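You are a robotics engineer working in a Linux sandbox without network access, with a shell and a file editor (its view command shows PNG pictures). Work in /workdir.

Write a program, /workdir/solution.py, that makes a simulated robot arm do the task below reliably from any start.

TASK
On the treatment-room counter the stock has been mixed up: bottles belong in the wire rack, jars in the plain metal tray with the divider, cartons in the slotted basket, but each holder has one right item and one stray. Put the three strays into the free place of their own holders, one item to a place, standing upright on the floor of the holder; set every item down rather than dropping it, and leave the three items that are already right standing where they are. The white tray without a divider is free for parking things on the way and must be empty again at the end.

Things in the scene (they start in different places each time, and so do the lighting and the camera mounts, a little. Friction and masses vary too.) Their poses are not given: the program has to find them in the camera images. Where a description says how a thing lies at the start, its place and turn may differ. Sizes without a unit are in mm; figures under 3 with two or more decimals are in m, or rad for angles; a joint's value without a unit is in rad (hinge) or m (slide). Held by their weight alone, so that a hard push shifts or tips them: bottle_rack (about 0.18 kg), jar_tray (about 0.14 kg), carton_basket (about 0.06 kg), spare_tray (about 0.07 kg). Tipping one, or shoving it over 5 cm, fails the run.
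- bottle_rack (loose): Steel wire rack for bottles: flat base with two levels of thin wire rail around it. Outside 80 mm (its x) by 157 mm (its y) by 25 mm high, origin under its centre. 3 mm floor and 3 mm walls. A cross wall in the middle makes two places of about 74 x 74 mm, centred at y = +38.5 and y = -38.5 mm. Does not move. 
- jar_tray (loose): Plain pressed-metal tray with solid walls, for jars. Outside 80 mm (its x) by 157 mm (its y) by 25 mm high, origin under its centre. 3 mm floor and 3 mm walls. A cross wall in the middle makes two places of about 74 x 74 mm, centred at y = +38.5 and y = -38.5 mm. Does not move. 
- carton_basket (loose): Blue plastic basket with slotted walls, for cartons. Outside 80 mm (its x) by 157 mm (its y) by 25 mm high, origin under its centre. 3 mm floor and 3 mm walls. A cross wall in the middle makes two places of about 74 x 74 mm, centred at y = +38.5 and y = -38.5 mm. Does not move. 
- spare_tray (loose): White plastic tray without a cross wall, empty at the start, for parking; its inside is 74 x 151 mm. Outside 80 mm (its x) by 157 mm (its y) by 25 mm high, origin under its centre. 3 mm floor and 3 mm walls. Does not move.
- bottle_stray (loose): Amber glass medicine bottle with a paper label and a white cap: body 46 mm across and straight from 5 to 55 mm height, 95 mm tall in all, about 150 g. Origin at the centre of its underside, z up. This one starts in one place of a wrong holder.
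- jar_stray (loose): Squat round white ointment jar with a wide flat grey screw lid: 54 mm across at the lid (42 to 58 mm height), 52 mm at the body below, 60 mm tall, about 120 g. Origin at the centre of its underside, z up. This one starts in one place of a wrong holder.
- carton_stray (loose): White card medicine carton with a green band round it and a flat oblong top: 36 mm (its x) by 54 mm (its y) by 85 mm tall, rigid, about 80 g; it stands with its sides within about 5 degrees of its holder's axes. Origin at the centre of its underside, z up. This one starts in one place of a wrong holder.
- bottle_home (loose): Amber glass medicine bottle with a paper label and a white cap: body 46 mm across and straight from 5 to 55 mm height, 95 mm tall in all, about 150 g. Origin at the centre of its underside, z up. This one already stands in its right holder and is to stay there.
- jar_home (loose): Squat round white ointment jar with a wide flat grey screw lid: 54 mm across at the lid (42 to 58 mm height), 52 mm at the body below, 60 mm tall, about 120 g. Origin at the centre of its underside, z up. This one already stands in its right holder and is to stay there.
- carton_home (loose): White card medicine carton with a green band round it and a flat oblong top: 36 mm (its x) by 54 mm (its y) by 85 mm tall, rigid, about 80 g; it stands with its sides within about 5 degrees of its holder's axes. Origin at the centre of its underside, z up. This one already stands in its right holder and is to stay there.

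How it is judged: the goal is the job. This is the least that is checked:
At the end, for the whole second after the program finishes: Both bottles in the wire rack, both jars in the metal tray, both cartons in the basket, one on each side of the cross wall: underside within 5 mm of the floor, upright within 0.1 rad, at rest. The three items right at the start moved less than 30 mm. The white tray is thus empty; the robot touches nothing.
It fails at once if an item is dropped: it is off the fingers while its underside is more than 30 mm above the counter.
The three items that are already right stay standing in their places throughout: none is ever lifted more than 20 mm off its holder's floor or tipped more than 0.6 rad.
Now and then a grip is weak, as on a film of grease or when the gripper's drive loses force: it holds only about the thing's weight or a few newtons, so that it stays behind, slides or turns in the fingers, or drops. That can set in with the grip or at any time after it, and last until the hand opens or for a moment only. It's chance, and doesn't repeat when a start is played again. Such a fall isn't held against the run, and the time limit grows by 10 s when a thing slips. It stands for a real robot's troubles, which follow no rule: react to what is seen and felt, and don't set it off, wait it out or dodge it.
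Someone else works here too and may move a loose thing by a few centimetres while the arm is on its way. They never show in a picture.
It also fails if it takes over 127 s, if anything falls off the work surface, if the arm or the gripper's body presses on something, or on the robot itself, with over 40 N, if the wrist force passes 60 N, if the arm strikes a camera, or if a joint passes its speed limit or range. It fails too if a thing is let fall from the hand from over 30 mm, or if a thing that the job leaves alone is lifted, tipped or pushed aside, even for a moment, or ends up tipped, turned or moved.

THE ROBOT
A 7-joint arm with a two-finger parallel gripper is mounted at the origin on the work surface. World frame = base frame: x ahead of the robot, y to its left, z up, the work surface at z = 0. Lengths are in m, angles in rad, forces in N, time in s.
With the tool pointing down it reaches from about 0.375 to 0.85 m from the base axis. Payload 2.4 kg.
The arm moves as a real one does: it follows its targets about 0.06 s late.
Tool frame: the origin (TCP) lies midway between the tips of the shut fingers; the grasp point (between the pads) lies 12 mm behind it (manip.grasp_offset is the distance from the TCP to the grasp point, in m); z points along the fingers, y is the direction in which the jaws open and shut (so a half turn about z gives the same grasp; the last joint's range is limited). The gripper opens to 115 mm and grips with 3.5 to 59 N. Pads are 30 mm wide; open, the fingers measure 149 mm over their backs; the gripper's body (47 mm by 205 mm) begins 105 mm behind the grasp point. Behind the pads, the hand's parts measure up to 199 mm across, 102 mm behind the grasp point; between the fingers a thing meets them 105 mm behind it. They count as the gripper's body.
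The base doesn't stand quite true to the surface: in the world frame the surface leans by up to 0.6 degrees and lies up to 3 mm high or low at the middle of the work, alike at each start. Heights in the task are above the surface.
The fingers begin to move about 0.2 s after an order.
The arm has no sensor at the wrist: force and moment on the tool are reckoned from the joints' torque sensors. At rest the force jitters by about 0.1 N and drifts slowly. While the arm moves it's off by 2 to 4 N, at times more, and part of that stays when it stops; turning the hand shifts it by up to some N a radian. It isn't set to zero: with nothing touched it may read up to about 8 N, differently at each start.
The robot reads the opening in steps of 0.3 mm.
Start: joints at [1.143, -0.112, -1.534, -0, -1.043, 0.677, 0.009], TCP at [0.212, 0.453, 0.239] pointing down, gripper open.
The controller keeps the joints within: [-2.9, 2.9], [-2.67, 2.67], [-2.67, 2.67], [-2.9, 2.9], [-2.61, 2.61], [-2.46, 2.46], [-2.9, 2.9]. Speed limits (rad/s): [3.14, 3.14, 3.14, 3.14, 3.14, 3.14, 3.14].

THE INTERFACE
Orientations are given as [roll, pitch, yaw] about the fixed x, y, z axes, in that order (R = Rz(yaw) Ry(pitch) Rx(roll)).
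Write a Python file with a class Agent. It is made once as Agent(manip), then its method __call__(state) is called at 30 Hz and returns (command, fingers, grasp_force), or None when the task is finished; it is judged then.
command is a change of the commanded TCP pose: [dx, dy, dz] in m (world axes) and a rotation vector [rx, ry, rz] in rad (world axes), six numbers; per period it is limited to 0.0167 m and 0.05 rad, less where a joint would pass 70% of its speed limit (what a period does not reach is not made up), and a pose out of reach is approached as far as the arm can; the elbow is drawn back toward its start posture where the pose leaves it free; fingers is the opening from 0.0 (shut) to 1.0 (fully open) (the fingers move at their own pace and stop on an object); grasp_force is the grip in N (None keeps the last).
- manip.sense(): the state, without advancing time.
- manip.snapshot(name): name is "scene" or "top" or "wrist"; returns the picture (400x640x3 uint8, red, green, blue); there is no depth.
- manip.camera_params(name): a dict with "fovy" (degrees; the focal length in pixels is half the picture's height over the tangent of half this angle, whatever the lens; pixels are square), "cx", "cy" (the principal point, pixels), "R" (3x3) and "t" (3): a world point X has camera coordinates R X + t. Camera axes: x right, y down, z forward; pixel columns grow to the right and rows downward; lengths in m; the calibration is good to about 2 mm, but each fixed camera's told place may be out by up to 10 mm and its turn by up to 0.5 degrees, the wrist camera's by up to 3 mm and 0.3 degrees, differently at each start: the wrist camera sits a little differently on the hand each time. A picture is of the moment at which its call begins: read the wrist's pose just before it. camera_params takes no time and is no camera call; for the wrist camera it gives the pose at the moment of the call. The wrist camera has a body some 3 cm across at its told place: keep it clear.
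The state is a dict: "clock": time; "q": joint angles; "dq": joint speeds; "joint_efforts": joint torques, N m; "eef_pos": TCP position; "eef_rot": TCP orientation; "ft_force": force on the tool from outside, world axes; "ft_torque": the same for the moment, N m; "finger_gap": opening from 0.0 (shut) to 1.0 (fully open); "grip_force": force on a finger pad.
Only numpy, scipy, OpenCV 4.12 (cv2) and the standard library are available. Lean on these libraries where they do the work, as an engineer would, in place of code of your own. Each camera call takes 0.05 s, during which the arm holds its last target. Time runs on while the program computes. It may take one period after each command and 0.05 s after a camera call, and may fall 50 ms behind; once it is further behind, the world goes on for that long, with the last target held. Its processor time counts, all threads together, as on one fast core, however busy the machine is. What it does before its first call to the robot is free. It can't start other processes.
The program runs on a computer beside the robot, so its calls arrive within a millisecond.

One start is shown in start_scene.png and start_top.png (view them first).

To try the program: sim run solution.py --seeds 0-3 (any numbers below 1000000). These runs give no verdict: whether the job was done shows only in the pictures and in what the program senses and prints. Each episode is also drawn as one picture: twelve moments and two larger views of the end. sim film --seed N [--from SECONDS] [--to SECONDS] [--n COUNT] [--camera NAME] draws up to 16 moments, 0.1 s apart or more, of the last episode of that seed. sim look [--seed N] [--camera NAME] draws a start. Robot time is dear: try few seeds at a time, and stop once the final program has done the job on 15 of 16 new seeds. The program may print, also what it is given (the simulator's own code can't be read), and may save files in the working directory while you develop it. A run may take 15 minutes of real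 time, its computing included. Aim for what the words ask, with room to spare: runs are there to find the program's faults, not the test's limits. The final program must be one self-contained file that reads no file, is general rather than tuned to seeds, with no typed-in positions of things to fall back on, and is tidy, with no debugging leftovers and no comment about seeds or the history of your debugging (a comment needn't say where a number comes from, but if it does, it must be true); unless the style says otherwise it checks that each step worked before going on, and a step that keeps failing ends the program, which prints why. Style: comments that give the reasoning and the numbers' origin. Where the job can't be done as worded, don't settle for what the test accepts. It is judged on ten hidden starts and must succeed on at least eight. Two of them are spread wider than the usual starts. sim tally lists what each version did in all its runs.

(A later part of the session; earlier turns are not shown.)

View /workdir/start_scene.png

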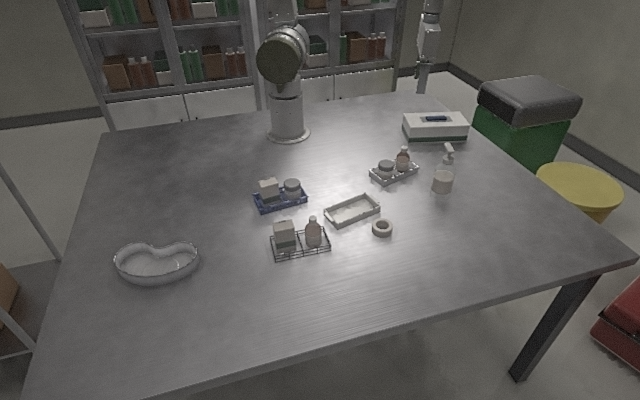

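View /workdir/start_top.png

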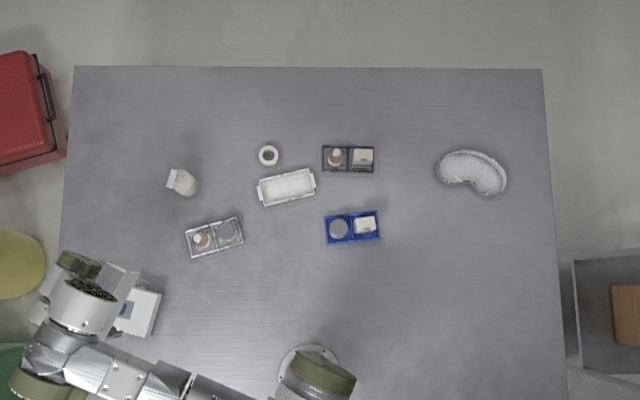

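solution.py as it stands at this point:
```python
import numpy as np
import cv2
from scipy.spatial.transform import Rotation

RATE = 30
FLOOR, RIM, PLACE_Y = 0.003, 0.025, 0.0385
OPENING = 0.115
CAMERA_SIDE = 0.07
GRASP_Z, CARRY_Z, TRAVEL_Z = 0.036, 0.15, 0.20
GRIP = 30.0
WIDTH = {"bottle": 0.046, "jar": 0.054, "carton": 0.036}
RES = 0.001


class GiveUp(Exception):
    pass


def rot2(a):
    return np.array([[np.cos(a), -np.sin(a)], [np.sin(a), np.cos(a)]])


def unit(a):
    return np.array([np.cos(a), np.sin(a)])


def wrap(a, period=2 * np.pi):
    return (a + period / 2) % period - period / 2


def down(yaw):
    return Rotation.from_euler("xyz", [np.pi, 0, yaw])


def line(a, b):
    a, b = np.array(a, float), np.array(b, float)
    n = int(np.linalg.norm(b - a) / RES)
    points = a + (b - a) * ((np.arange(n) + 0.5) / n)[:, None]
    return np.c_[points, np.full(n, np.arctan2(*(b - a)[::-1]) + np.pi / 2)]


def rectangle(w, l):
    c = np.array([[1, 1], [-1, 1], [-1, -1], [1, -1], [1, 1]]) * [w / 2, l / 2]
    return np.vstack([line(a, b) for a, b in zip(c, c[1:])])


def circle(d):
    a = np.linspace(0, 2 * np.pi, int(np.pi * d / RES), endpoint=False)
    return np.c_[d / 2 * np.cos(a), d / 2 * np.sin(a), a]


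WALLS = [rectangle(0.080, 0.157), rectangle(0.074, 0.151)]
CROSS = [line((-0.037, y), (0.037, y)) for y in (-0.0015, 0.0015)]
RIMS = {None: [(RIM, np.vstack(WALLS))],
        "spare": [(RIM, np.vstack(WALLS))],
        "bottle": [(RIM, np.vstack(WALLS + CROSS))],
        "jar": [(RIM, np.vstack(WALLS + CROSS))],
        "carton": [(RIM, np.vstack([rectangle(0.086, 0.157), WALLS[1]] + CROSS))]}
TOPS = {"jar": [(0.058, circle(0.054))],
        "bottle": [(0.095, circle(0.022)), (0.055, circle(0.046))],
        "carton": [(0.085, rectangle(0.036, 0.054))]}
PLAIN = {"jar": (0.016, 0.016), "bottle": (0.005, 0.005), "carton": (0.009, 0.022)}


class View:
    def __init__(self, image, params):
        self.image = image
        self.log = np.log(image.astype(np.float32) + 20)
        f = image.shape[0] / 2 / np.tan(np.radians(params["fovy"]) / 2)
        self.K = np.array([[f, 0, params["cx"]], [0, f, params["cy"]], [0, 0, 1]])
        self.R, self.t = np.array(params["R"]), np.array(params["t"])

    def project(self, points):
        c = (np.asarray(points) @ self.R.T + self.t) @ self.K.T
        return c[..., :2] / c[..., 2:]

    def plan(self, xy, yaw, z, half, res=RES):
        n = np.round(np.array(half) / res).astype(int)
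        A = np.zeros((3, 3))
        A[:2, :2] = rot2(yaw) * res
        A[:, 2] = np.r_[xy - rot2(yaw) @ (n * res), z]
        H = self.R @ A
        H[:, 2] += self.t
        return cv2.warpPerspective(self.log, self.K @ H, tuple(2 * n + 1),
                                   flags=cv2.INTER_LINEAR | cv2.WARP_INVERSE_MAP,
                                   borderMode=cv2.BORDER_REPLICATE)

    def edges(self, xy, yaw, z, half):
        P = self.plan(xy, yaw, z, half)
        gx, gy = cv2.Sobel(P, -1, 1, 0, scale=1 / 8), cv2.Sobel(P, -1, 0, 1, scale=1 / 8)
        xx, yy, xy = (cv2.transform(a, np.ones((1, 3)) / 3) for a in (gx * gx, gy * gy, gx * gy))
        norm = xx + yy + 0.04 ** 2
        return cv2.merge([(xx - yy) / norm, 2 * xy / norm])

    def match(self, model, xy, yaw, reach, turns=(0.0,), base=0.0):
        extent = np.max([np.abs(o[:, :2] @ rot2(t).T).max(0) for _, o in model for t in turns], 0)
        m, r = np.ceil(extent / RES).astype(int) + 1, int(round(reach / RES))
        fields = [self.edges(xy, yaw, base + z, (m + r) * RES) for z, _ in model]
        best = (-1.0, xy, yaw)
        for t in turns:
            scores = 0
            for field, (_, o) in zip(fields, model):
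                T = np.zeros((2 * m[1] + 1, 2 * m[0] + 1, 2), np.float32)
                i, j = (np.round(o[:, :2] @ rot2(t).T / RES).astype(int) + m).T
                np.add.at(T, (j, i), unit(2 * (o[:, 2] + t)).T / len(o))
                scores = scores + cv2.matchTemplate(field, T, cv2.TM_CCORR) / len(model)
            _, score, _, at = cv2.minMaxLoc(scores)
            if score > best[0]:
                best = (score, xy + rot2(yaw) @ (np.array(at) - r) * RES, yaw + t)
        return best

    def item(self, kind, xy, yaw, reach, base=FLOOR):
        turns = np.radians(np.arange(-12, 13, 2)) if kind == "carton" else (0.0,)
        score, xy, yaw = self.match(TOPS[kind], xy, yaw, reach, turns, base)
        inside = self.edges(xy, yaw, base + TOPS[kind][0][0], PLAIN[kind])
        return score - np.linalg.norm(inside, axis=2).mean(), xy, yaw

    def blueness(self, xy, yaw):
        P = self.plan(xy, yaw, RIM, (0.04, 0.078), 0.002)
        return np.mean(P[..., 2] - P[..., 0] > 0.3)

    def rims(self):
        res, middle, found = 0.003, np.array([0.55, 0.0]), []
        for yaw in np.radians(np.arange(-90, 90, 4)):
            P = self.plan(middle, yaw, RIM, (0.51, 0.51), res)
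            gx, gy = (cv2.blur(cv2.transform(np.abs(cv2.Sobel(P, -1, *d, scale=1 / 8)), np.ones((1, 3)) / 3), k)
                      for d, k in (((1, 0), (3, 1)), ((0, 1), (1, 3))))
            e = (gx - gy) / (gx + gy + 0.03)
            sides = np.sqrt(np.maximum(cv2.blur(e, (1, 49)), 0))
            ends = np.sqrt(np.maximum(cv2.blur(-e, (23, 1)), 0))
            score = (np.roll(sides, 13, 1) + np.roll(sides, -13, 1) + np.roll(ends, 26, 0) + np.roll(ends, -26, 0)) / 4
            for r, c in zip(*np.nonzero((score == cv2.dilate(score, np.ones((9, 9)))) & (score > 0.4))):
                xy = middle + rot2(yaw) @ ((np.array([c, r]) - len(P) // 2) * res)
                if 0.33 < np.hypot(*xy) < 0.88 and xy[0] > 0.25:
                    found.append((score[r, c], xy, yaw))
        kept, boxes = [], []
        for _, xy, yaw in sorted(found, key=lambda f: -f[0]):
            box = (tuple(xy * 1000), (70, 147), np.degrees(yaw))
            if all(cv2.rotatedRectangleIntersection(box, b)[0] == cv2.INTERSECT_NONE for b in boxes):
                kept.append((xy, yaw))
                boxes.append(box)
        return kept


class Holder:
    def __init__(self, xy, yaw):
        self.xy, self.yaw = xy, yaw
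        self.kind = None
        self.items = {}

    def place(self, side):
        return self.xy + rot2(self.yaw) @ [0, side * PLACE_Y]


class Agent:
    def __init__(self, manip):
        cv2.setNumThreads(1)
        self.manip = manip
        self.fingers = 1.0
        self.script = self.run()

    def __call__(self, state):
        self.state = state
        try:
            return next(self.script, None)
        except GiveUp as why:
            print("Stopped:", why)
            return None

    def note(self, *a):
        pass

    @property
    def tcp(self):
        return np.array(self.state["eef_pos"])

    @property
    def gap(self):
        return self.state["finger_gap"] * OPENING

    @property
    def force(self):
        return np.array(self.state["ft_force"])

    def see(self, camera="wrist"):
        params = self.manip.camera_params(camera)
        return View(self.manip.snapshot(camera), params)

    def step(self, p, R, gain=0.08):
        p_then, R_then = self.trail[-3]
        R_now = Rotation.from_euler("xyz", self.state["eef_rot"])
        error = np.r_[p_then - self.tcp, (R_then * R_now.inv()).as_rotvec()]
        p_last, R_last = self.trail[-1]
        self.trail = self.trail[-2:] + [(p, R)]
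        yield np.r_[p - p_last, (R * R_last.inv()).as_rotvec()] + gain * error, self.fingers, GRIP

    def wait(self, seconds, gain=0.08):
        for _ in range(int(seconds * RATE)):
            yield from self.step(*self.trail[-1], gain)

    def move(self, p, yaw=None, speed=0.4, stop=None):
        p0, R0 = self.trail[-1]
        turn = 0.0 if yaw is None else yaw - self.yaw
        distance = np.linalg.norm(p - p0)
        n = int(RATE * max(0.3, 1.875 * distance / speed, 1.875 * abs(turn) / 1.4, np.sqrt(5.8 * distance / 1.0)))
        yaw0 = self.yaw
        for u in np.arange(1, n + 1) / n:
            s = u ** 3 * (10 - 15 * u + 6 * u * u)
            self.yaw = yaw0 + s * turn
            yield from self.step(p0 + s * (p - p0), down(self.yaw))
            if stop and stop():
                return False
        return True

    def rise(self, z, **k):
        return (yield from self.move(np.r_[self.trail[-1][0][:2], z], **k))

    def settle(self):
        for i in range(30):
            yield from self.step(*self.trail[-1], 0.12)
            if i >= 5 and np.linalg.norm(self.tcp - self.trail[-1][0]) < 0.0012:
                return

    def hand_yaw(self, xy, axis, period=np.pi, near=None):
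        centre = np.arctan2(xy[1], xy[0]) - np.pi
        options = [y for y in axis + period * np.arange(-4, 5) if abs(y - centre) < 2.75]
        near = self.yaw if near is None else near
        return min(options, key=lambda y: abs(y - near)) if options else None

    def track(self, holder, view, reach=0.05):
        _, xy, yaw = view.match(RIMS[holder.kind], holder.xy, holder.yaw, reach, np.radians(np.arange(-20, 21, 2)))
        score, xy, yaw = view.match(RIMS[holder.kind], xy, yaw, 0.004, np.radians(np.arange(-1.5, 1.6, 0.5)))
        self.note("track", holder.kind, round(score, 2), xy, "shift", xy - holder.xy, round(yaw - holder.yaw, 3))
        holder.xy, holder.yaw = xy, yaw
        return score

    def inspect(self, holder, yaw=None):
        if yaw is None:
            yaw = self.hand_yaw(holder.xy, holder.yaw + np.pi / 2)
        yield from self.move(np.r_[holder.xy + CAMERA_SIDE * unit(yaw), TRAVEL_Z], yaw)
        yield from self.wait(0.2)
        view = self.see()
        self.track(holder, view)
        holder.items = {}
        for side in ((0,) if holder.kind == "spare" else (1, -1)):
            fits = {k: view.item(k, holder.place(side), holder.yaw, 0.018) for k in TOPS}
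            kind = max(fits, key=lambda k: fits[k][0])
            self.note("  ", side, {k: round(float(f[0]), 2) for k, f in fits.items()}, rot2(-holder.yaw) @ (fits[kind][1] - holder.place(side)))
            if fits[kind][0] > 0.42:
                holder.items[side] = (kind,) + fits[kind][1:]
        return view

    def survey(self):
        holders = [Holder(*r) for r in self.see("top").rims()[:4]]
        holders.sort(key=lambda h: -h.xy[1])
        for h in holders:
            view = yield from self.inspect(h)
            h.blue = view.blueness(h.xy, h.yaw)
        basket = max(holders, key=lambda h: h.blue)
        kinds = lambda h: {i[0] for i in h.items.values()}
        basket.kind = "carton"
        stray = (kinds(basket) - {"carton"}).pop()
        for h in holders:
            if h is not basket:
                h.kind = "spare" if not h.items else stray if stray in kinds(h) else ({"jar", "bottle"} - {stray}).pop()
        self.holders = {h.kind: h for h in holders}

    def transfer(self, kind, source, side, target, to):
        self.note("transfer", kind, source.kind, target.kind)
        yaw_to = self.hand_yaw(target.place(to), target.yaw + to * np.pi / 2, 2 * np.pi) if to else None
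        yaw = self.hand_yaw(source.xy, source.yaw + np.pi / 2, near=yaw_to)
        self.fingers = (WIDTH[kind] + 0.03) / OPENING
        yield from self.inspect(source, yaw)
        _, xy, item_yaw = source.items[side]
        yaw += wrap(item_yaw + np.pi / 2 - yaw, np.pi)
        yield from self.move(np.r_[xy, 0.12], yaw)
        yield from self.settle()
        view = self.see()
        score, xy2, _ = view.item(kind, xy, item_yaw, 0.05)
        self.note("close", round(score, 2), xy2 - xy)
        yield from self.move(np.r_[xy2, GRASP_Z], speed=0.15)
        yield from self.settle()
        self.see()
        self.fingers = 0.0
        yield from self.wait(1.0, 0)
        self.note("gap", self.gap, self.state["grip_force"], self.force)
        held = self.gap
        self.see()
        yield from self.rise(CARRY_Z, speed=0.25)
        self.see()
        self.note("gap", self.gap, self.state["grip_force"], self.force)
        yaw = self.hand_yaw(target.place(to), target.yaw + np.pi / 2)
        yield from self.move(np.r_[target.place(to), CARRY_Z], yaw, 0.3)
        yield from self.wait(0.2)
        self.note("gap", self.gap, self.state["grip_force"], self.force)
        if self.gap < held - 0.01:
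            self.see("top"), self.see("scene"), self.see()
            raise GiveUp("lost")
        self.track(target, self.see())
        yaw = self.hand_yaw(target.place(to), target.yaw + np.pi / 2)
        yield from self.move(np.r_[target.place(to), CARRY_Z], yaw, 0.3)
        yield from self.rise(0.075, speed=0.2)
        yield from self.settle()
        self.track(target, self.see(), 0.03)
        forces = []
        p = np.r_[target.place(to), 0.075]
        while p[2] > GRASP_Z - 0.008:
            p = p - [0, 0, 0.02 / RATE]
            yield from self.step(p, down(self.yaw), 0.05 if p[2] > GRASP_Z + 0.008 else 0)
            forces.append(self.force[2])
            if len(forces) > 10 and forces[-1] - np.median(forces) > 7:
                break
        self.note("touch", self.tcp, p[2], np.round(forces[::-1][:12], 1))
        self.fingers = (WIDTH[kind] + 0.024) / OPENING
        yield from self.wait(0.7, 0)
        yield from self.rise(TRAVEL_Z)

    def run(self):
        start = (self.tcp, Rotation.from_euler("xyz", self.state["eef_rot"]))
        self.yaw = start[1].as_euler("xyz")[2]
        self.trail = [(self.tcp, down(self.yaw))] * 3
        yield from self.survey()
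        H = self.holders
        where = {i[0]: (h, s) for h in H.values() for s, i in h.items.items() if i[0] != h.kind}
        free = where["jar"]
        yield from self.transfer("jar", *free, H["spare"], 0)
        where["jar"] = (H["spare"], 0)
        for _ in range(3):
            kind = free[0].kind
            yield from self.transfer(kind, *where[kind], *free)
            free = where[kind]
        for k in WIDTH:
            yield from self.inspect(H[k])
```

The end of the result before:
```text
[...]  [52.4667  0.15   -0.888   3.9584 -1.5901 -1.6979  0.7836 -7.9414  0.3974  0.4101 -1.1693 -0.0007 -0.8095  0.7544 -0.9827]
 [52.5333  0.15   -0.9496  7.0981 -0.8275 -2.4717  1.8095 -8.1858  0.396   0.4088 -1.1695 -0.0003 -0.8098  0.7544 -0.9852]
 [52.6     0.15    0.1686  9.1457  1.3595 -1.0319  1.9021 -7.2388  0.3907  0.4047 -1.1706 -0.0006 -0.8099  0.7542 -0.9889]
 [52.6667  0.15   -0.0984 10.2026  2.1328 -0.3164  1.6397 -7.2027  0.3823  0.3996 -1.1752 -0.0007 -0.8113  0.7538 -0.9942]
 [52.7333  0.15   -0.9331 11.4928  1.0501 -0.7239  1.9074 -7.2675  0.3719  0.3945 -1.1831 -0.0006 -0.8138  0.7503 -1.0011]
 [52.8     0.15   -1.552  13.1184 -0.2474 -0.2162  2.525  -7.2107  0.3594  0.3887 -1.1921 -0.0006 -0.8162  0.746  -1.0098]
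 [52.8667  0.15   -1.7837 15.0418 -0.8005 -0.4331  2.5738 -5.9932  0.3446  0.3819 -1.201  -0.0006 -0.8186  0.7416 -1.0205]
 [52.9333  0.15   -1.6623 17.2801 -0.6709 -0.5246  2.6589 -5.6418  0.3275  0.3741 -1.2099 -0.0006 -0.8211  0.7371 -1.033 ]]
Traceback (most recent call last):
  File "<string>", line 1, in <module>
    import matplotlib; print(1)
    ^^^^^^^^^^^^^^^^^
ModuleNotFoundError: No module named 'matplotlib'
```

```bash
cd /workdir; cat solution.py > probe.py; cat >> probe.py <<'E'
np.set_printoptions(precision=1,suppress=True,linewidth=200)
B=Agent
class Agent(B):
    def run(s):
        s.yaw=Rotation.from_euler("xyz", s.state["eef_rot"]).as_euler('xyz')[2]
        s.trail=[(s.tcp,down(s.yaw))]*3
        yield from s.move(np.array([.66,.0,.26]),-1.57)
        for v,gain,acc in ((.015,.08,1),(.03,.08,1),(.03,.2,1),(.015,.2,1),(.06,.15,.1)):
            yield from s.rise(.2,speed=.15); yield from s.wait(.5); yield from s.wait(.3,0)
            p=s.trail[-1][0]; p0=s.tcp; out=[]; u=0
            for i in range(30):
                u=min(v,u+acc/30)
                p=p+[0,0,u/30]; yield from s.step(p,down(s.yaw),gain); out.append((s.tcp-p0)*1000)
            print(v,gain); print(np.array(out)[::2].T)
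            for i in range(12):
                p=p+[0,0,.08/30]; yield from s.step(p,down(s.yaw),.08); out.append((s.tcp-p0)*1000)
            print(np.array(out)[30::2].T)
E
sim run probe.py --seeds 0
```

```text
seed 0: ran (18.67 s)
  peaks (forces smoothed over 0.04 s; joint_speed as a share of its limit): {'wrist_N': 1.84, 'joint_speed': 0.34}
  printed:
    0.015 0.08
    [[-0.1 -0.1 -0.2 -0.9 -2.2 -2.5 -1.4 -0.8 -1.  -1.1 -0.8 -0.6 -0.6 -0.7 -0.8]
     [-0.   0.  -0.  -0.   0.  -0.  -0.   0.  -0.  -0.2 -0.3 -0.2 -0.2 -0.3 -0.2]
     [-0.1 -0.1  0.  -0.2 -0.2  1.3  3.8  5.7  6.9  8.3  9.9 11.3 12.4 13.2 14. ]]
    [[-0.8 -1.9 -1.7 -0.1  0.3 -0.2]
     [-0.3 -0.2 -0.2  0.1  0.3  0.3]
     [14.8 16.9 22.5 29.7 35.8 40.6]]
    0.03 0.08
    [[ 0.   0.4  0.8  0.2 -0.5 -1.4 -1.6 -1.3 -1.2 -1.3 -1.5 -1.6 -1.6 -1.5 -1.4]
     [-0.1 -0.3 -0.4 -0.5 -0.5 -0.5 -0.5 -0.6 -0.5 -0.5 -0.5 -0.5 -0.5 -0.5 -0.6]
     [ 0.1  0.6  2.5  4.8  6.3  7.9 10.4 13.4 16.1 18.2 19.9 21.6 23.5 25.4 27.5]]
    [[-1.4 -2.2 -2.1 -0.9 -0.6 -0.9]
     [-1.1 -1.5 -1.9 -2.  -2.  -2. ]
     [29.4 32.3 37.8 44.5 50.5 55.4]]
    0.03 0.2
    [[-0.2 -0.9 -0.9 -0.9 -0.3  0.6  0.4 -0.8 -1.8 -1.3 -0.5 -0.2 -0.5 -0.8 -0.9]
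     [-0.1 -0.4 -0.6 -0.6 -0.6 -0.7 -0.6 -0.6 -1.1 -2.  -2.5 -2.6 -2.5 -2.5 -2.5]
     [-0.2 -0.3  0.5  3.7  8.6 12.8 14.8 15.  15.7 17.7 20.1 22.2 23.8 25.4 27.1]]
    [[-0.8 -1.6 -1.5 -0.2 -0.  -0.7]
     [-2.5 -2.3 -2.  -1.9 -2.  -1.8]
     [29.  31.9 37.5 44.  49.3 54. ]]
    0.015 0.2
    [[ 0.1 -0.  -0.6 -0.9 -1.  -0.4 -0.3 -1.  -1.1 -0.6 -0.2 -0.2 -0.7 -0.9 -0.6]
     [-0.1 -0.2 -0.2 -0.1 -0.2 -0.1 -0.2 -0.2  0.1  0.6  0.8  0.8  0.9  1.6  2.2]
     [-0.  -0.  -0.1  0.4  2.5  4.9  6.2  7.1  8.6 10.3 11.8 12.5 12.9 13.6 14.7]]
    [[-0.4 -1.5 -1.5  0.2  0.3 -0.6]
     [ 2.3  2.2  2.2  2.2  2.2  2.2]
     [15.8 17.8 23.2 29.7 34.8 39.1]]
    0.06 0.15
    [[ 0.   0.1  0.4  0.6 -0.1 -1.3 -1.8 -1.9 -2.  -1.4 -0.7 -0.5 -0.8 -1.4 -1.5]
     [-0.  -0.   0.  -0.  -0.  -0.  -0.  -0.  -0.   0.1  0.5  1.3  2.1  2.3  2.3]
     [ 0.   0.1  0.5  1.3  2.6  4.2  6.2  8.8 12.7 17.9 23.2 27.6 30.9 33.9 37.7]]
    [[-1.1 -1.2 -1.2 -0.7 -0.7 -0.9]
     [ 2.3  2.3  2.3  2.3  2.3  2.3]
     [41.9 46.3 51.8 57.7 63.3 68.6]]
seed 0 drawn, picture: /workdir/pics/film_6_0.png
1 run
```

```bash
cd /workdir; python3 - <<'E'
s=open('solution.py').read()
s=s.replace('if fits[kind][0] > 0.42:','if fits[kind][0] > (0.56 if kind == "carton" else 0.42):')
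s=s.replace('''    def settle(self):''','''    def creep(self):
        for _ in range(18):
            p, R = self.trail[-1]
            yield from self.step(p + [0, 0, 0.02 / RATE], R)

    def settle(self):''')
s=s.replace('''        yield from self.rise(CARRY_Z, speed=0.25)''','''        yield from self.creep()
        yield from self.rise(CARRY_Z, speed=0.25)''')
s=s.replace('''        yield from self.rise(TRAVEL_Z)''','''        yield from self.creep()
        yield from self.rise(TRAVEL_Z)''')
s=s.replace('GRASP_Z, CARRY_Z, TRAVEL_Z = 0.036','GRASP_Z, CARRY_Z, TRAVEL_Z = 0.038')
s=s.replace('GRASP_Z - 0.008','GRASP_Z - 0.007').replace('np.median(forces) > 7','np.median(forces) > 4')
s=s.replace('''        for k in WIDTH:
            yield from self.inspect(H[k])
''','''        self.see("top")
''')
open('solution.py','w').write(s)
E
cat > grip.py <<'E'
import pickle,numpy as np,sys
np.set_printoptions(precision=4,suppress=True,linewidth=200)
for i in sys.argv[1:]:
    rec,L=pickle.load(open(f'data/r{i}.pkl','rb')); last=0; print(i)
    for l in L:
        if abs(l[11]-last)>1: print('  ',l[[0,3,9,10,11]]); last=l[11]
E
cat solution.py devtail.py > dev.py; time sim run dev.py --seeds 1-6 > out.txt; grep -v "{'jar\|track None" out.txt; python3 grip.py $(grep '  id ' out.txt | awk '{print $2}')
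```

```text
seed 1: ran (73.01 s, 0.61 s of it while the program computed)
  peaks (forces smoothed over 0.04 s; joint_speed as a share of its limit): {'wrist_N': 9.67, 'joint_speed': 0.57}
  printed:
    id 19294
    6.1 transfer jar carton spare
    7.8 track carton 0.58 [0.5274 0.2119] shift [ 0.001  -0.0001] 0.0
    9.6 close 0.56 [0.0011 0.0019]
    12.0 gap 0.053 29.9999 [ 2.7688 -1.2661  1.5803]
    13.4 gap 0.053 30.0 [ 2.1901 -0.3175 -0.8351]
    15.7 gap 0.053 30.0013 [ 2.0139  1.3066 -3.0002]
    15.7 track spare 0.53 [ 0.6674 -0.0529] shift [ 0.0017 -0.0015] 0.0
    16.9 track spare 0.59 [ 0.6666 -0.051 ] shift [-0.0008  0.0018] 0.0
    19.0 touch [ 0.6668 -0.05    0.0365] 0.0343 [ 4.9  1.  -1.1 -1.2 -1.3 -1.4 -1.7 -1.4 -1.5 -1.1 -1.2 -1.2]
    21.2 transfer carton bottle carton
    25.7 track bottle 0.66 [0.4021 0.2579] shift [0.008  0.0078] 0.009
    27.3 close 0.68 [-0.0013  0.0006]
    29.7 gap 0.0356 29.9991 [-7.4149  2.416  -1.2766]
    31.1 gap 0.0356 29.9988 [-7.7543  2.7157 -1.744 ]
    32.2 gap 0.0356 29.9991 [-9.2849  5.3243 -2.6996]
    32.2 track carton 0.55 [0.5366 0.2154] shift [0.0092 0.0035] 0.0
    33.4 track carton 0.45 [0.5363 0.2094] shift [-0.0003 -0.006 ] 0.0
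    35.4 touch [0.5382 0.2482 0.0377] 0.0363 [ 3.7 -0.7 -0.4 -0.7 -0.5 -0.3 -0.4 -0.5 -0.7 -0.7 -0.9 -0.8]
    37.6 transfer bottle jar bottle
    42.1 track jar 0.78 [ 0.4754 -0.0997] shift [0. 0.] 0.009
    43.4 close 0.59 [0.001 0.   ]
    45.7 gap 0.0453 18.7948 [ 1.9985 -0.5239 -0.6513]
    47.1 gap 0.0453 18.7938 [ 1.9447 -0.261  -1.7366]
    49.2 gap 0.0453 18.7943 [ 2.6667  0.2204 -1.7855]
    49.2 track bottle 0.62 [0.3945 0.2522] shift [-0.0076 -0.0057] 0.0
    50.5 track bottle 0.54 [0.3942 0.2532] shift [-0.0003  0.0009] 0.0
    52.7 touch [0.4067 0.2169 0.0325] 0.031 [ 1.9  2.1  1.8  2.   1.8  1.8  1.6  1.6  1.7  1.7  1.2 -2. ]
    54.9 transfer jar spare jar
    59.2 track spare 0.83 [ 0.6733 -0.0438] shift [0.0067 0.0072] 0.0
    60.9 close 0.62 [0. 0.]
    63.4 gap 0.053 29.9988 [-7.5224  1.4206  0.6662]
    64.7 gap 0.053 30.0001 [-8.3109  3.1877 -1.2039]
    66.2 gap 0.053 30.0002 [-8.0146  3.2149 -2.0225]
    66.2 track jar 0.64 [ 0.4842 -0.0953] shift [0.0088 0.0044] 0.0
    67.4 track jar 0.56 [ 0.4852 -0.0952] shift [0.001 0.   ] -0.017
    69.4 touch [ 0.4842 -0.0569  0.038 ] 0.0363 [ 3.2 -0.3 -0.4 -0.6 -0.5 -0.6 -0.6 -0.7 -0.8 -1.  -1.2 -1.6]
seed 2: ran (69.28 s, 0.88 s of it while the program computed)
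  peaks (forces smoothed over 0.04 s; joint_speed as a share of its limit): {'wrist_N': 15.09, 'joint_speed': 0.37}
  printed:
    id 61493
    7.5 transfer jar carton spare
    10.1 track carton 0.67 [0.6055 0.21  ] shift [-0.001   0.0003] 0.0
    11.1 close 0.82 [-0.0003 -0.001 ]
    13.5 gap 0.0527 29.9981 [ 1.4772 -1.5438 -1.9111]
    14.9 gap 0.0527 30.0002 [ 0.0589 -0.5384 -4.4963]
    16.2 gap 0.0527 30.0005 [-0.0938  1.105  -2.5716]
    16.2 track spare 0.57 [0.443  0.0858] shift [ 0.001 -0.001] 0.0
    17.5 track spare 0.66 [0.442  0.0878] shift [-0.001  0.002] -0.017
    19.5 touch [0.4422 0.0876 0.038 ] 0.0357 [ 5.8 -1.9 -4.1 -3.8 -4.  -3.7 -3.7 -3.7 -3.8 -4.  -3.9 -3.8]
    21.7 transfer carton bottle carton
    23.8 track bottle 0.77 [ 0.3976 -0.2351] shift [0.0003 0.001 ] 0.009
    25.1 close 0.66 [0.0002 0.001 ]
    27.4 gap 0.0356 29.993 [ 0.5179 -1.7426 -2.5768]
    28.8 gap 0.0356 29.9922 [ 1.5225 -1.7305 -2.7632]
    31.6 gap 0.0356 29.9919 [ 0.3799 -1.0225 -4.4346]
    31.6 track carton 0.61 [0.6055 0.21  ] shift [0. 0.] 0.0
    32.9 track carton 0.53 [0.6058 0.211 ] shift [0.0003 0.001 ] 0.0
    34.8 touch [0.5943 0.1743 0.0392] 0.037 [ 4.7 -1.8 -4.7 -4.3 -4.6 -4.4 -4.3 -4.4 -4.3 -4.1 -4.2 -4. ]
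    37.1 transfer bottle jar bottle
    41.4 track jar 0.81 [ 0.6185 -0.217 ] shift [0.0033 0.0054] 0.0
    42.3 close 0.62 [0. 0.]
    44.6 gap 0.0453 30.0004 [-3.4757 -0.0203 -1.934 ]
    46.0 gap 0.0453 29.9973 [-3.4739  0.5007 -4.199 ]
    47.6 gap 0.0453 29.9969 [-3.6631 -0.6111 -4.3141]
    47.6 track bottle 0.67 [ 0.4026 -0.2323] shift [0.0049 0.0028] -0.017
    48.9 track bottle 0.55 [ 0.4028 -0.2314] shift [0.0003 0.001 ] 0.017
    50.8 touch [ 0.4132 -0.1939  0.0389] 0.0377 [ 9.8 -4.3 -4.6 -4.5 -4.5 -4.2 -4.1 -4.  -3.9 -3.8 -4.1 -4. ]
    53.0 transfer jar spare jar
    54.9 track spare 0.86 [0.4451 0.0938] shift [0.0031 0.0059] 0.009
    56.3 close 0.65 [0. 0.]
    58.6 gap 0.0527 29.9987 [-5.0207  0.2159 -0.6377]
    60.0 gap 0.0527 29.9999 [-3.9428  0.335  -3.6186]
    62.3 gap 0.0527 30.0003 [-4.375   1.5325 -4.2523]
    62.3 track jar 0.66 [ 0.6185 -0.217 ] shift [0. 0.] 0.0
    63.6 track jar 0.57 [ 0.6185 -0.217 ] shift [0. 0.] 0.0
    65.7 touch [ 0.6276 -0.1799  0.0368] 0.0343 [ 2.8 -1.9 -3.9 -3.8 -3.6 -3.7 -3.7 -3.8 -3.6 -3.5 -3.5 -3.7]
seed 3: ran (70.55 s, 0.95 s of it while the program computed)
  peaks (forces smoothed over 0.04 s; joint_speed as a share of its limit): {'wrist_N': 14.07, 'joint_speed': 0.59}
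  printed:
    id 84802
    6.4 transfer jar carton spare
    8.1 track carton 0.79 [0.6918 0.0729] shift [ 0.0068 -0.0017] 0.017
    9.7 close 0.78 [0.0012 0.0007]
    12.1 gap 0.0527 29.9985 [0.4893 0.8964 1.3619]
    13.5 gap 0.0527 30.0007 [ 1.1737  0.7941 -1.8517]
    15.7 gap 0.0527 30.0006 [ 0.5156 -0.3728 -1.2175]
    15.7 track spare 0.51 [0.4055 0.1683] shift [ 0.0014 -0.0004] 0.009
    17.0 track spare 0.63 [0.406  0.1674] shift [ 0.0005 -0.0009] 0.0
    18.9 touch [0.4062 0.1675 0.0385] 0.0363 [ 8.6  2.4 -1.3 -1.3 -1.4 -1.4 -1.3 -0.9 -1.2 -1.2 -1.  -1.3]
    21.2 transfer carton bottle carton
    26.2 track bottle 0.73 [ 0.4389 -0.0857] shift [0.0057 0.0044] -0.009
    27.4 close 0.76 [-0.001  -0.0001]
    29.8 gap 0.0356 29.9855 [ 0.1113 -2.937  -0.0966]
    31.1 gap 0.0356 29.9833 [ 0.4038 -2.6888 -0.0782]
    33.5 gap 0.0356 29.9837 [-0.5694 -1.9873 -1.1227]
    33.5 track carton 0.62 [0.6969 0.0727] shift [ 0.0051 -0.0002] 0.0
    34.9 track carton 0.56 [0.6969 0.0727] shift [0. 0.] -0.009
    36.8 touch [0.7058 0.1105 0.0383] 0.037 [16.8 -0.7 -0.8 -0.7 -0.3 -0.3 -0.6 -0.5 -0.8 -0.7 -0.5 -0.3]
    39.0 transfer bottle jar bottle
    43.8 track jar 0.85 [ 0.5497 -0.05  ] shift [0. 0.] 0.0
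    44.8 close 0.66 [ 0.001 -0.001]
    47.3 gap 0.0453 29.9979 [ 0.248   0.6498 -0.6673]
    48.7 gap 0.0453 29.9986 [-0.1636  1.9836 -0.1842]
    49.7 gap 0.0453 29.9981 [ 1.8365 -0.0289  0.2488]
    49.7 track bottle 0.66 [ 0.4339 -0.087 ] shift [-0.0049 -0.0013] 0.017
    51.0 track bottle 0.56 [ 0.4338 -0.086 ] shift [-0.0001  0.001 ] -0.009
    53.0 touch [ 0.4369 -0.1248  0.038 ] 0.0357 [ 7.8  0.2 -1.4 -1.4 -1.9 -1.8 -1.5 -1.8 -1.5 -1.6 -1.7 -1.5]
    55.3 transfer jar spare jar
    56.6 track spare 0.81 [0.405  0.1692] shift [-0.001   0.0017] 0.0
    57.9 close 0.5 [0.0017 0.001 ]
    60.2 gap 0.0527 29.9968 [-1.7742  1.155   3.1851]
    61.6 gap 0.0527 30.0006 [ 0.3502  0.6707 -1.06  ]
    63.7 gap 0.0527 30.0012 [-0.5781  1.0568 -0.8901]
    63.7 track jar 0.69 [ 0.5497 -0.049 ] shift [-0.     0.001] 0.0
    64.9 track jar 0.61 [ 0.5507 -0.049 ] shift [0.001 0.   ] 0.0
    67.0 touch [ 0.5517 -0.0869  0.0372] 0.035 [ 6.6  0.6 -1.5 -1.2 -1.1 -1.  -1.  -1.1 -1.  -0.9 -0.9 -0.8]
seed 4: ran (72.75 s, 0.75 s of it while the program computed)
  peaks (forces smoothed over 0.04 s; joint_speed as a share of its limit): {'wrist_N': 12.39, 'joint_speed': 0.62}
  printed:
    id 73905
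    8.3 transfer jar carton spare
    11.0 track carton 0.75 [0.6534 0.2164] shift [0. 0.] 0.0
    12.8 close 0.59 [0.0026 0.0025]
    15.3 gap 0.0527 29.9986 [-0.2172  1.4849  1.811 ]
    16.7 gap 0.0527 30.001 [-0.9242  0.1    -1.6401]
    20.4 gap 0.0527 30.0004 [-2.855   1.6193 -2.5856]
    20.4 track spare 0.5 [ 0.485  -0.2765] shift [ 0.0009 -0.0004] 0.0
    21.7 track spare 0.57 [ 0.485  -0.2765] shift [0. 0.] 0.0
    23.8 touch [ 0.4849 -0.2769  0.0361] 0.0337 [ 7.7  2.3 -0.9 -1.2 -1.6 -1.4 -1.2 -0.7 -0.9 -0.7 -0.7 -0.5]
    26.0 transfer carton bottle carton
    30.2 track bottle 0.67 [0.437  0.1957] shift [ 0.0062 -0.0039] 0.0
    31.4 close 0.66 [0. 0.]
    33.8 gap 0.0356 29.9968 [ 0.8222  5.0009 -0.3525]
    35.1 gap 0.0356 29.9934 [ 3.5872  4.7778 -1.5039]
    36.8 gap 0.0356 29.993 [ 3.8189  4.4315 -3.1427]
    36.8 track carton 0.62 [0.6583 0.2153] shift [ 0.0049 -0.0011] 0.0
    38.0 track carton 0.62 [0.6583 0.2153] shift [0. 0.] 0.0
    40.0 touch [0.6673 0.2529 0.0378] 0.0357 [ 3.9 -0.7 -2.7 -2.7 -2.8 -2.8 -2.7 -2.7 -2.6 -2.7 -2.5 -2.7]
    42.3 transfer bottle jar bottle
    43.9 track jar 0.83 [ 0.7029 -0.1182] shift [0.006 0.   ] 0.0
    44.9 close 0.29 [ 0.    -0.004]
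    47.2 gap 0.0453 30.001 [2.1728 5.0703 1.9636]
    48.6 gap 0.0453 29.9971 [ 4.351   5.5726 -1.9006]
    51.4 gap 0.0453 29.9976 [ 5.6024  4.0356 -4.4496]
    51.4 track bottle 0.6 [0.4361 0.196 ] shift [-0.001   0.0003] 0.0
    52.6 track bottle 0.55 [0.4351 0.1963] shift [-0.001   0.0003] 0.0
    54.5 touch [0.4461 0.2331 0.0402] 0.0383 [ 2.9  1.8 -2.1 -2.1 -1.9 -1.8 -1.7 -1.7 -1.7 -2.  -1.7 -1.9]
    56.7 transfer jar spare jar
    59.0 track spare 0.77 [ 0.4895 -0.2787] shift [ 0.0045 -0.0022] 0.009
    60.1 close 0.47 [-0.0031  0.0004]
    62.4 gap 0.053 29.9997 [ 3.4077  2.8676 -1.5836]
    63.8 gap 0.053 30.0 [ 5.6281  2.9382 -1.9712]
    65.9 gap 0.053 30.0011 [ 1.9607  5.5455 -3.368 ]
    65.9 track jar 0.67 [ 0.7029 -0.1192] shift [ 0.    -0.001] -0.009
    67.2 track jar 0.58 [ 0.7029 -0.1212] shift [-0.    -0.002] 0.0
    69.2 touch [ 0.7034 -0.0839  0.0382] 0.0357 [ 5.   0.2  0.2 -1.5 -1.4 -1.5 -1.6 -1.6 -1.9 -1.9 -2.  -1.2]
seed 5: ran (69.71 s, 0.88 s of it while the program computed)
  peaks (forces smoothed over 0.04 s; joint_speed as a share of its limit): {'wrist_N': 9.17, 'joint_speed': 0.4}
  printed:
    id 37752
    7.1 transfer jar carton spare
    7.8 track carton 0.68 [ 0.5072 -0.1996] shift [-0.0022 -0.0003] 0.0
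    9.1 close 0.79 [0.0009 0.0029]
    11.5 gap 0.053 29.9973 [ 1.198  -1.8682 -0.0506]
    12.9 gap 0.053 30.0008 [-0.8649 -2.5871 -0.6168]
    16.0 gap 0.053 30.0005 [-1.9569 -4.0294 -2.7519]
    16.0 track spare 0.6 [0.6559 0.2807] shift [0. 0.] 0.0
    17.3 track spare 0.7 [0.6557 0.2816] shift [-0.0002  0.001 ] 0.0
    19.2 touch [0.656  0.2817 0.0393] 0.037 [ 4.4  1.5 -1.6 -1.7 -1.6 -1.6 -1.6 -1.7 -1.6 -1.7 -2.  -2.1]
    21.4 transfer carton bottle carton
    26.3 track bottle 0.65 [ 0.6611 -0.0329] shift [ 0.0026 -0.0034] 0.0
    27.8 close 0.73 [-0.0001 -0.001 ]
    30.2 gap 0.0356 29.973 [ 2.9813 -8.6317  2.0508]
    31.6 gap 0.0356 29.9718 [ 3.3448 -8.9111 -1.6171]
    32.9 gap 0.0356 29.9726 [ 2.8818 -9.4488 -1.1134]
    32.9 track carton 0.58 [ 0.5076 -0.2081] shift [ 0.0004 -0.0085] 0.0
    34.2 track carton 0.47 [ 0.5092 -0.2033] shift [0.0015 0.0048] 0.0
    36.2 touch [ 0.521  -0.1669  0.0377] 0.0363 [17.1 -1.2 -1.2 -1.2 -1.2 -1.5 -1.3 -1.4 -1.4 -1.1 -1.2 -1.2]
    38.4 transfer bottle jar bottle
    43.0 track jar 0.86 [0.5381 0.1108] shift [0. 0.] 0.0
    44.0 close 0.61 [ 0.001  -0.0002]
    46.3 gap 0.0453 29.9968 [-0.7724 -3.4984 -0.1204]
    47.7 gap 0.0453 29.9973 [ 0.1518 -1.6801 -0.8867]
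    49.1 gap 0.0453 29.9973 [-2.5224 -4.4335 -3.4961]
    49.1 track bottle 0.62 [ 0.6576 -0.0294] shift [-0.0035  0.0035] 0.0
    50.4 track bottle 0.54 [ 0.6587 -0.0285] shift [0.0011 0.0009] 0.0
    52.4 touch [ 0.6539 -0.0663  0.0374] 0.035 [ 4.2 -0.8 -0.1 -2.6 -2.6 -2.4 -2.5 -2.5 -2.5 -2.5 -2.6 -2.8]
    54.6 transfer jar spare jar
    56.1 track spare 0.86 [0.6557 0.2816] shift [0. 0.] 0.0
    57.2 close 0.65 [0.0008 0.0012]
    59.7 gap 0.053 29.9995 [-0.1226 -3.9112  2.12  ]
    61.1 gap 0.053 30.0008 [-2.0195 -4.2561 -1.4415]
    62.9 gap 0.053 30.0004 [-0.8897 -2.8481 -0.9896]
    62.9 track jar 0.66 [0.5382 0.1117] shift [0.0002 0.001 ] 0.009
    64.1 track jar 0.64 [0.5384 0.1127] shift [0.0002 0.001 ] 0.0
    66.1 touch [0.5316 0.0756 0.0371] 0.0357 [ 8.  -0.1 -0.1 -0.3 -0.4 -0.4 -0.1 -0.5 -0.9 -1.1 -0.6 -0.8]
seed 6: ran (65.66 s, 0.96 s of it while the program computed)
  peaks (forces smoothed over 0.04 s; joint_speed as a share of its limit): {'wrist_N': 14.68, 'joint_speed': 0.5}
  printed:
    id 2257
    6.3 transfer jar carton spare
    6.9 track carton 0.7 [ 0.4699 -0.0921] shift [ 0.001  -0.0001] 0.0
    8.3 close 0.51 [ 0.0009 -0.0011]
    10.7 gap 0.053 29.9991 [-2.0681  2.0542  1.8003]
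    12.1 gap 0.053 30.0009 [-3.3432  3.3157 -0.4644]
    14.0 gap 0.053 30.0009 [-4.1568  0.8915 -1.5417]
    14.0 track spare 0.5 [0.4466 0.2123] shift [ 0.0012 -0.0007] 0.0
    15.3 track spare 0.56 [0.4468 0.2113] shift [ 0.0002 -0.001 ] -0.017
    17.2 touch [0.4472 0.2107 0.0393] 0.037 [ 8.5  2.  -1.1 -0.9 -0.8 -1.1 -1.  -1.  -0.9 -1.1 -0.8 -0.9]
    19.4 transfer carton bottle carton
    24.3 track bottle 0.72 [0.6014 0.2102] shift [0.0041 0.0017] -0.009
    25.3 close 0.66 [0.0001 0.001 ]
    27.8 gap 0.0356 29.9866 [-2.3492 -6.3179  3.3877]
    29.1 gap 0.0356 29.9852 [-3.7156 -7.8011 -1.0499]
    31.4 gap 0.0356 29.9856 [-4.5998 -5.1589 -0.0172]
    31.4 track carton 0.63 [ 0.4741 -0.0906] shift [0.0042 0.0015] 0.0
    32.7 track carton 0.56 [ 0.4737 -0.0946] shift [-0.0005 -0.004 ] 0.0
    34.8 touch [ 0.4782 -0.0572  0.0368] 0.0343 [7.9 1.7 0.8 1.1 0.9 0.8 1.  1.2 1.1 1.3 1.3 1.1]
    37.0 transfer bottle jar bottle
    38.2 track jar 0.78 [ 0.637  -0.0597] shift [0.0033 0.003 ] -0.017
    39.2 close 0.46 [-0.0005 -0.0022]
    41.6 gap 0.045 29.9981 [-2.1996 -5.5747  0.7079]
    43.0 gap 0.045 29.9967 [-0.7065 -6.8311 -0.2062]
    44.9 gap 0.045 29.9966 [-3.023  -6.7122 -1.2454]
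    44.9 track bottle 0.64 [0.6014 0.2092] shift [-0.0001 -0.001 ] 0.0
    46.2 track bottle 0.58 [0.6014 0.2092] shift [0. 0.] 0.0
    48.1 touch [0.6047 0.2474 0.0391] 0.0377 [ 6.  -1.1 -1.  -1.  -0.9 -0.9 -0.8 -1.2 -1.4 -1.5 -1.6 -1.5]
    50.4 transfer jar spare jar
    51.5 track spare 0.81 [0.4488 0.2159] shift [0.002  0.0046] 0.0
    52.9 close 0.52 [-0.0012  0.0007]
    55.2 gap 0.053 29.9992 [-2.8372 -6.3212  3.3817]
    56.6 gap 0.053 30.0002 [-2.0735 -4.3984  0.4007]
    58.7 gap 0.053 30.0007 [-2.5484 -4.2067 -1.0845]
    58.7 track jar 0.63 [ 0.6372 -0.0606] shift [ 0.0002 -0.001 ] 0.009
    60.0 track jar 0.61 [ 0.6392 -0.0601] shift [0.0019 0.0005] 0.0
    62.1 touch [ 0.6295 -0.0223  0.0368] 0.035 [ 3.4  2.  -1.3 -1.3 -1.  -1.2 -1.3 -1.  -0.7 -0.9 -1.2 -1. ]
seed 1 drawn, picture: /workdir/pics/film_12_1.png
seed 2 drawn, picture: /workdir/pics/film_12_2.png
seed 3 drawn, picture: /workdir/pics/film_12_3.png
seed 4 drawn, picture: /workdir/pics/film_12_4.png
seed 5 drawn, picture: /workdir/pics/film_12_5.png
seed 6 drawn, picture: /workdir/pics/film_12_6.png
6 run
19294
   [11.5     0.038  -0.8209  0.4605 30.3393]
   [19.2333  0.0363  0.8026  0.4707  0.0757]
   [29.1917  0.0381 -2.1983  0.3095 30.0154]
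   [35.625   0.0374  0.5036  0.3223  0.    ]
   [45.2417  0.0386 -1.5209  0.3914 30.1229]
   [45.4417  0.0385 -0.6451  0.3939 21.0316]
   [45.475   0.0384 -0.6538  0.3939 19.3116]
   [52.775   0.0317 -0.5967  0.3914 29.9998]
   [52.9417  0.0315  0.2892  0.4042  0.    ]
   [62.8583  0.0375  0.2531  0.4605 30.3312]
   [69.6583  0.0377  1.4669  0.4732  0.0085]
61493
   [13.025   0.0379 -3.2412  0.4605 30.5793]
   [19.725   0.0376 -1.8999  0.4707  0.0148]
   [26.8917  0.0384 -3.2174  0.3095 30.0079]
   [35.0583  0.0388 -3.2109  0.3223  0.    ]
   [44.1417  0.0384 -2.8125  0.3939 30.1497]
   [51.0417  0.0387 -2.005   0.4067  0.    ]
   [58.1333  0.0383 -1.5737  0.4605 30.6435]
   [65.925   0.0365 -2.0874  0.4707  0.0094]
84802
   [11.6333  0.0375 -1.4997  0.4605 30.5756]
   [19.1833  0.0381  1.8798  0.4707  0.3442]
   [29.25    0.0382 -0.4064  0.3095 30.004 ]
   [37.0417  0.0381  0.9083  0.3223  0.    ]
   [46.775   0.0379 -1.6606  0.3939 30.1601]
   [53.2583  0.0376  1.0894  0.4067  0.    ]
   [59.7333  0.0386 -1.8907  0.4605 30.5701]
   [67.2     0.0369  1.057   0.4707  0.0227]
73905
   [14.8     0.0375 -0.1873  0.4605 30.428 ]
   [24.0333  0.0357  1.4518  0.4707  0.1162]
   [33.2667  0.0384 -2.8384  0.3095 30.0154]
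   [40.2667  0.0375 -0.7068  0.3223  0.0003]
   [46.6833  0.0383  0.8252  0.3939 30.1914]
   [54.7167  0.0399  0.3153  0.4042  0.    ]
   [61.9333  0.0382 -2.7293  0.4605 30.3561]
   [69.4     0.0379  1.0297  0.4707  0.0125]
37752
   [10.9917  0.0381 -2.4584  0.4605 30.2722]
   [19.4417  0.0391  1.0623  0.4732  0.075 ]
   [29.75    0.0377  0.1915  0.3095 29.9961]
   [36.4     0.0374 -0.2124  0.3223  0.    ]
   [45.8083  0.0383 -2.29    0.3939 30.1308]
   [52.6417  0.0372 -0.3001  0.4067  0.    ]
   [59.1917  0.0375 -0.6084  0.4912  1.0361]
   [59.225   0.0375 -0.1198  0.4605 30.3201]
   [66.3583  0.0369  2.3059  0.4732  0.0857]
2257
   [10.1917  0.0383 -1.1015  0.4605 30.302 ]
   [17.4417  0.0389  1.8911  0.4732  0.1764]
   [27.2667  0.0375  0.2808  0.3095 30.0073]
   [35.05    0.0362  2.6338  0.3223  0.2355]
   [41.0833  0.0381  0.0403  0.3914 30.1621]
   [48.35    0.039   1.1587  0.4042  0.    ]
   [54.7167  0.0382  2.8093  0.4605 30.3279]
   [62.3083  0.0366  0.9084  0.4732  0.1262]

real	2m36.595s
user	0m0.037s
sys	0m0.004s
```

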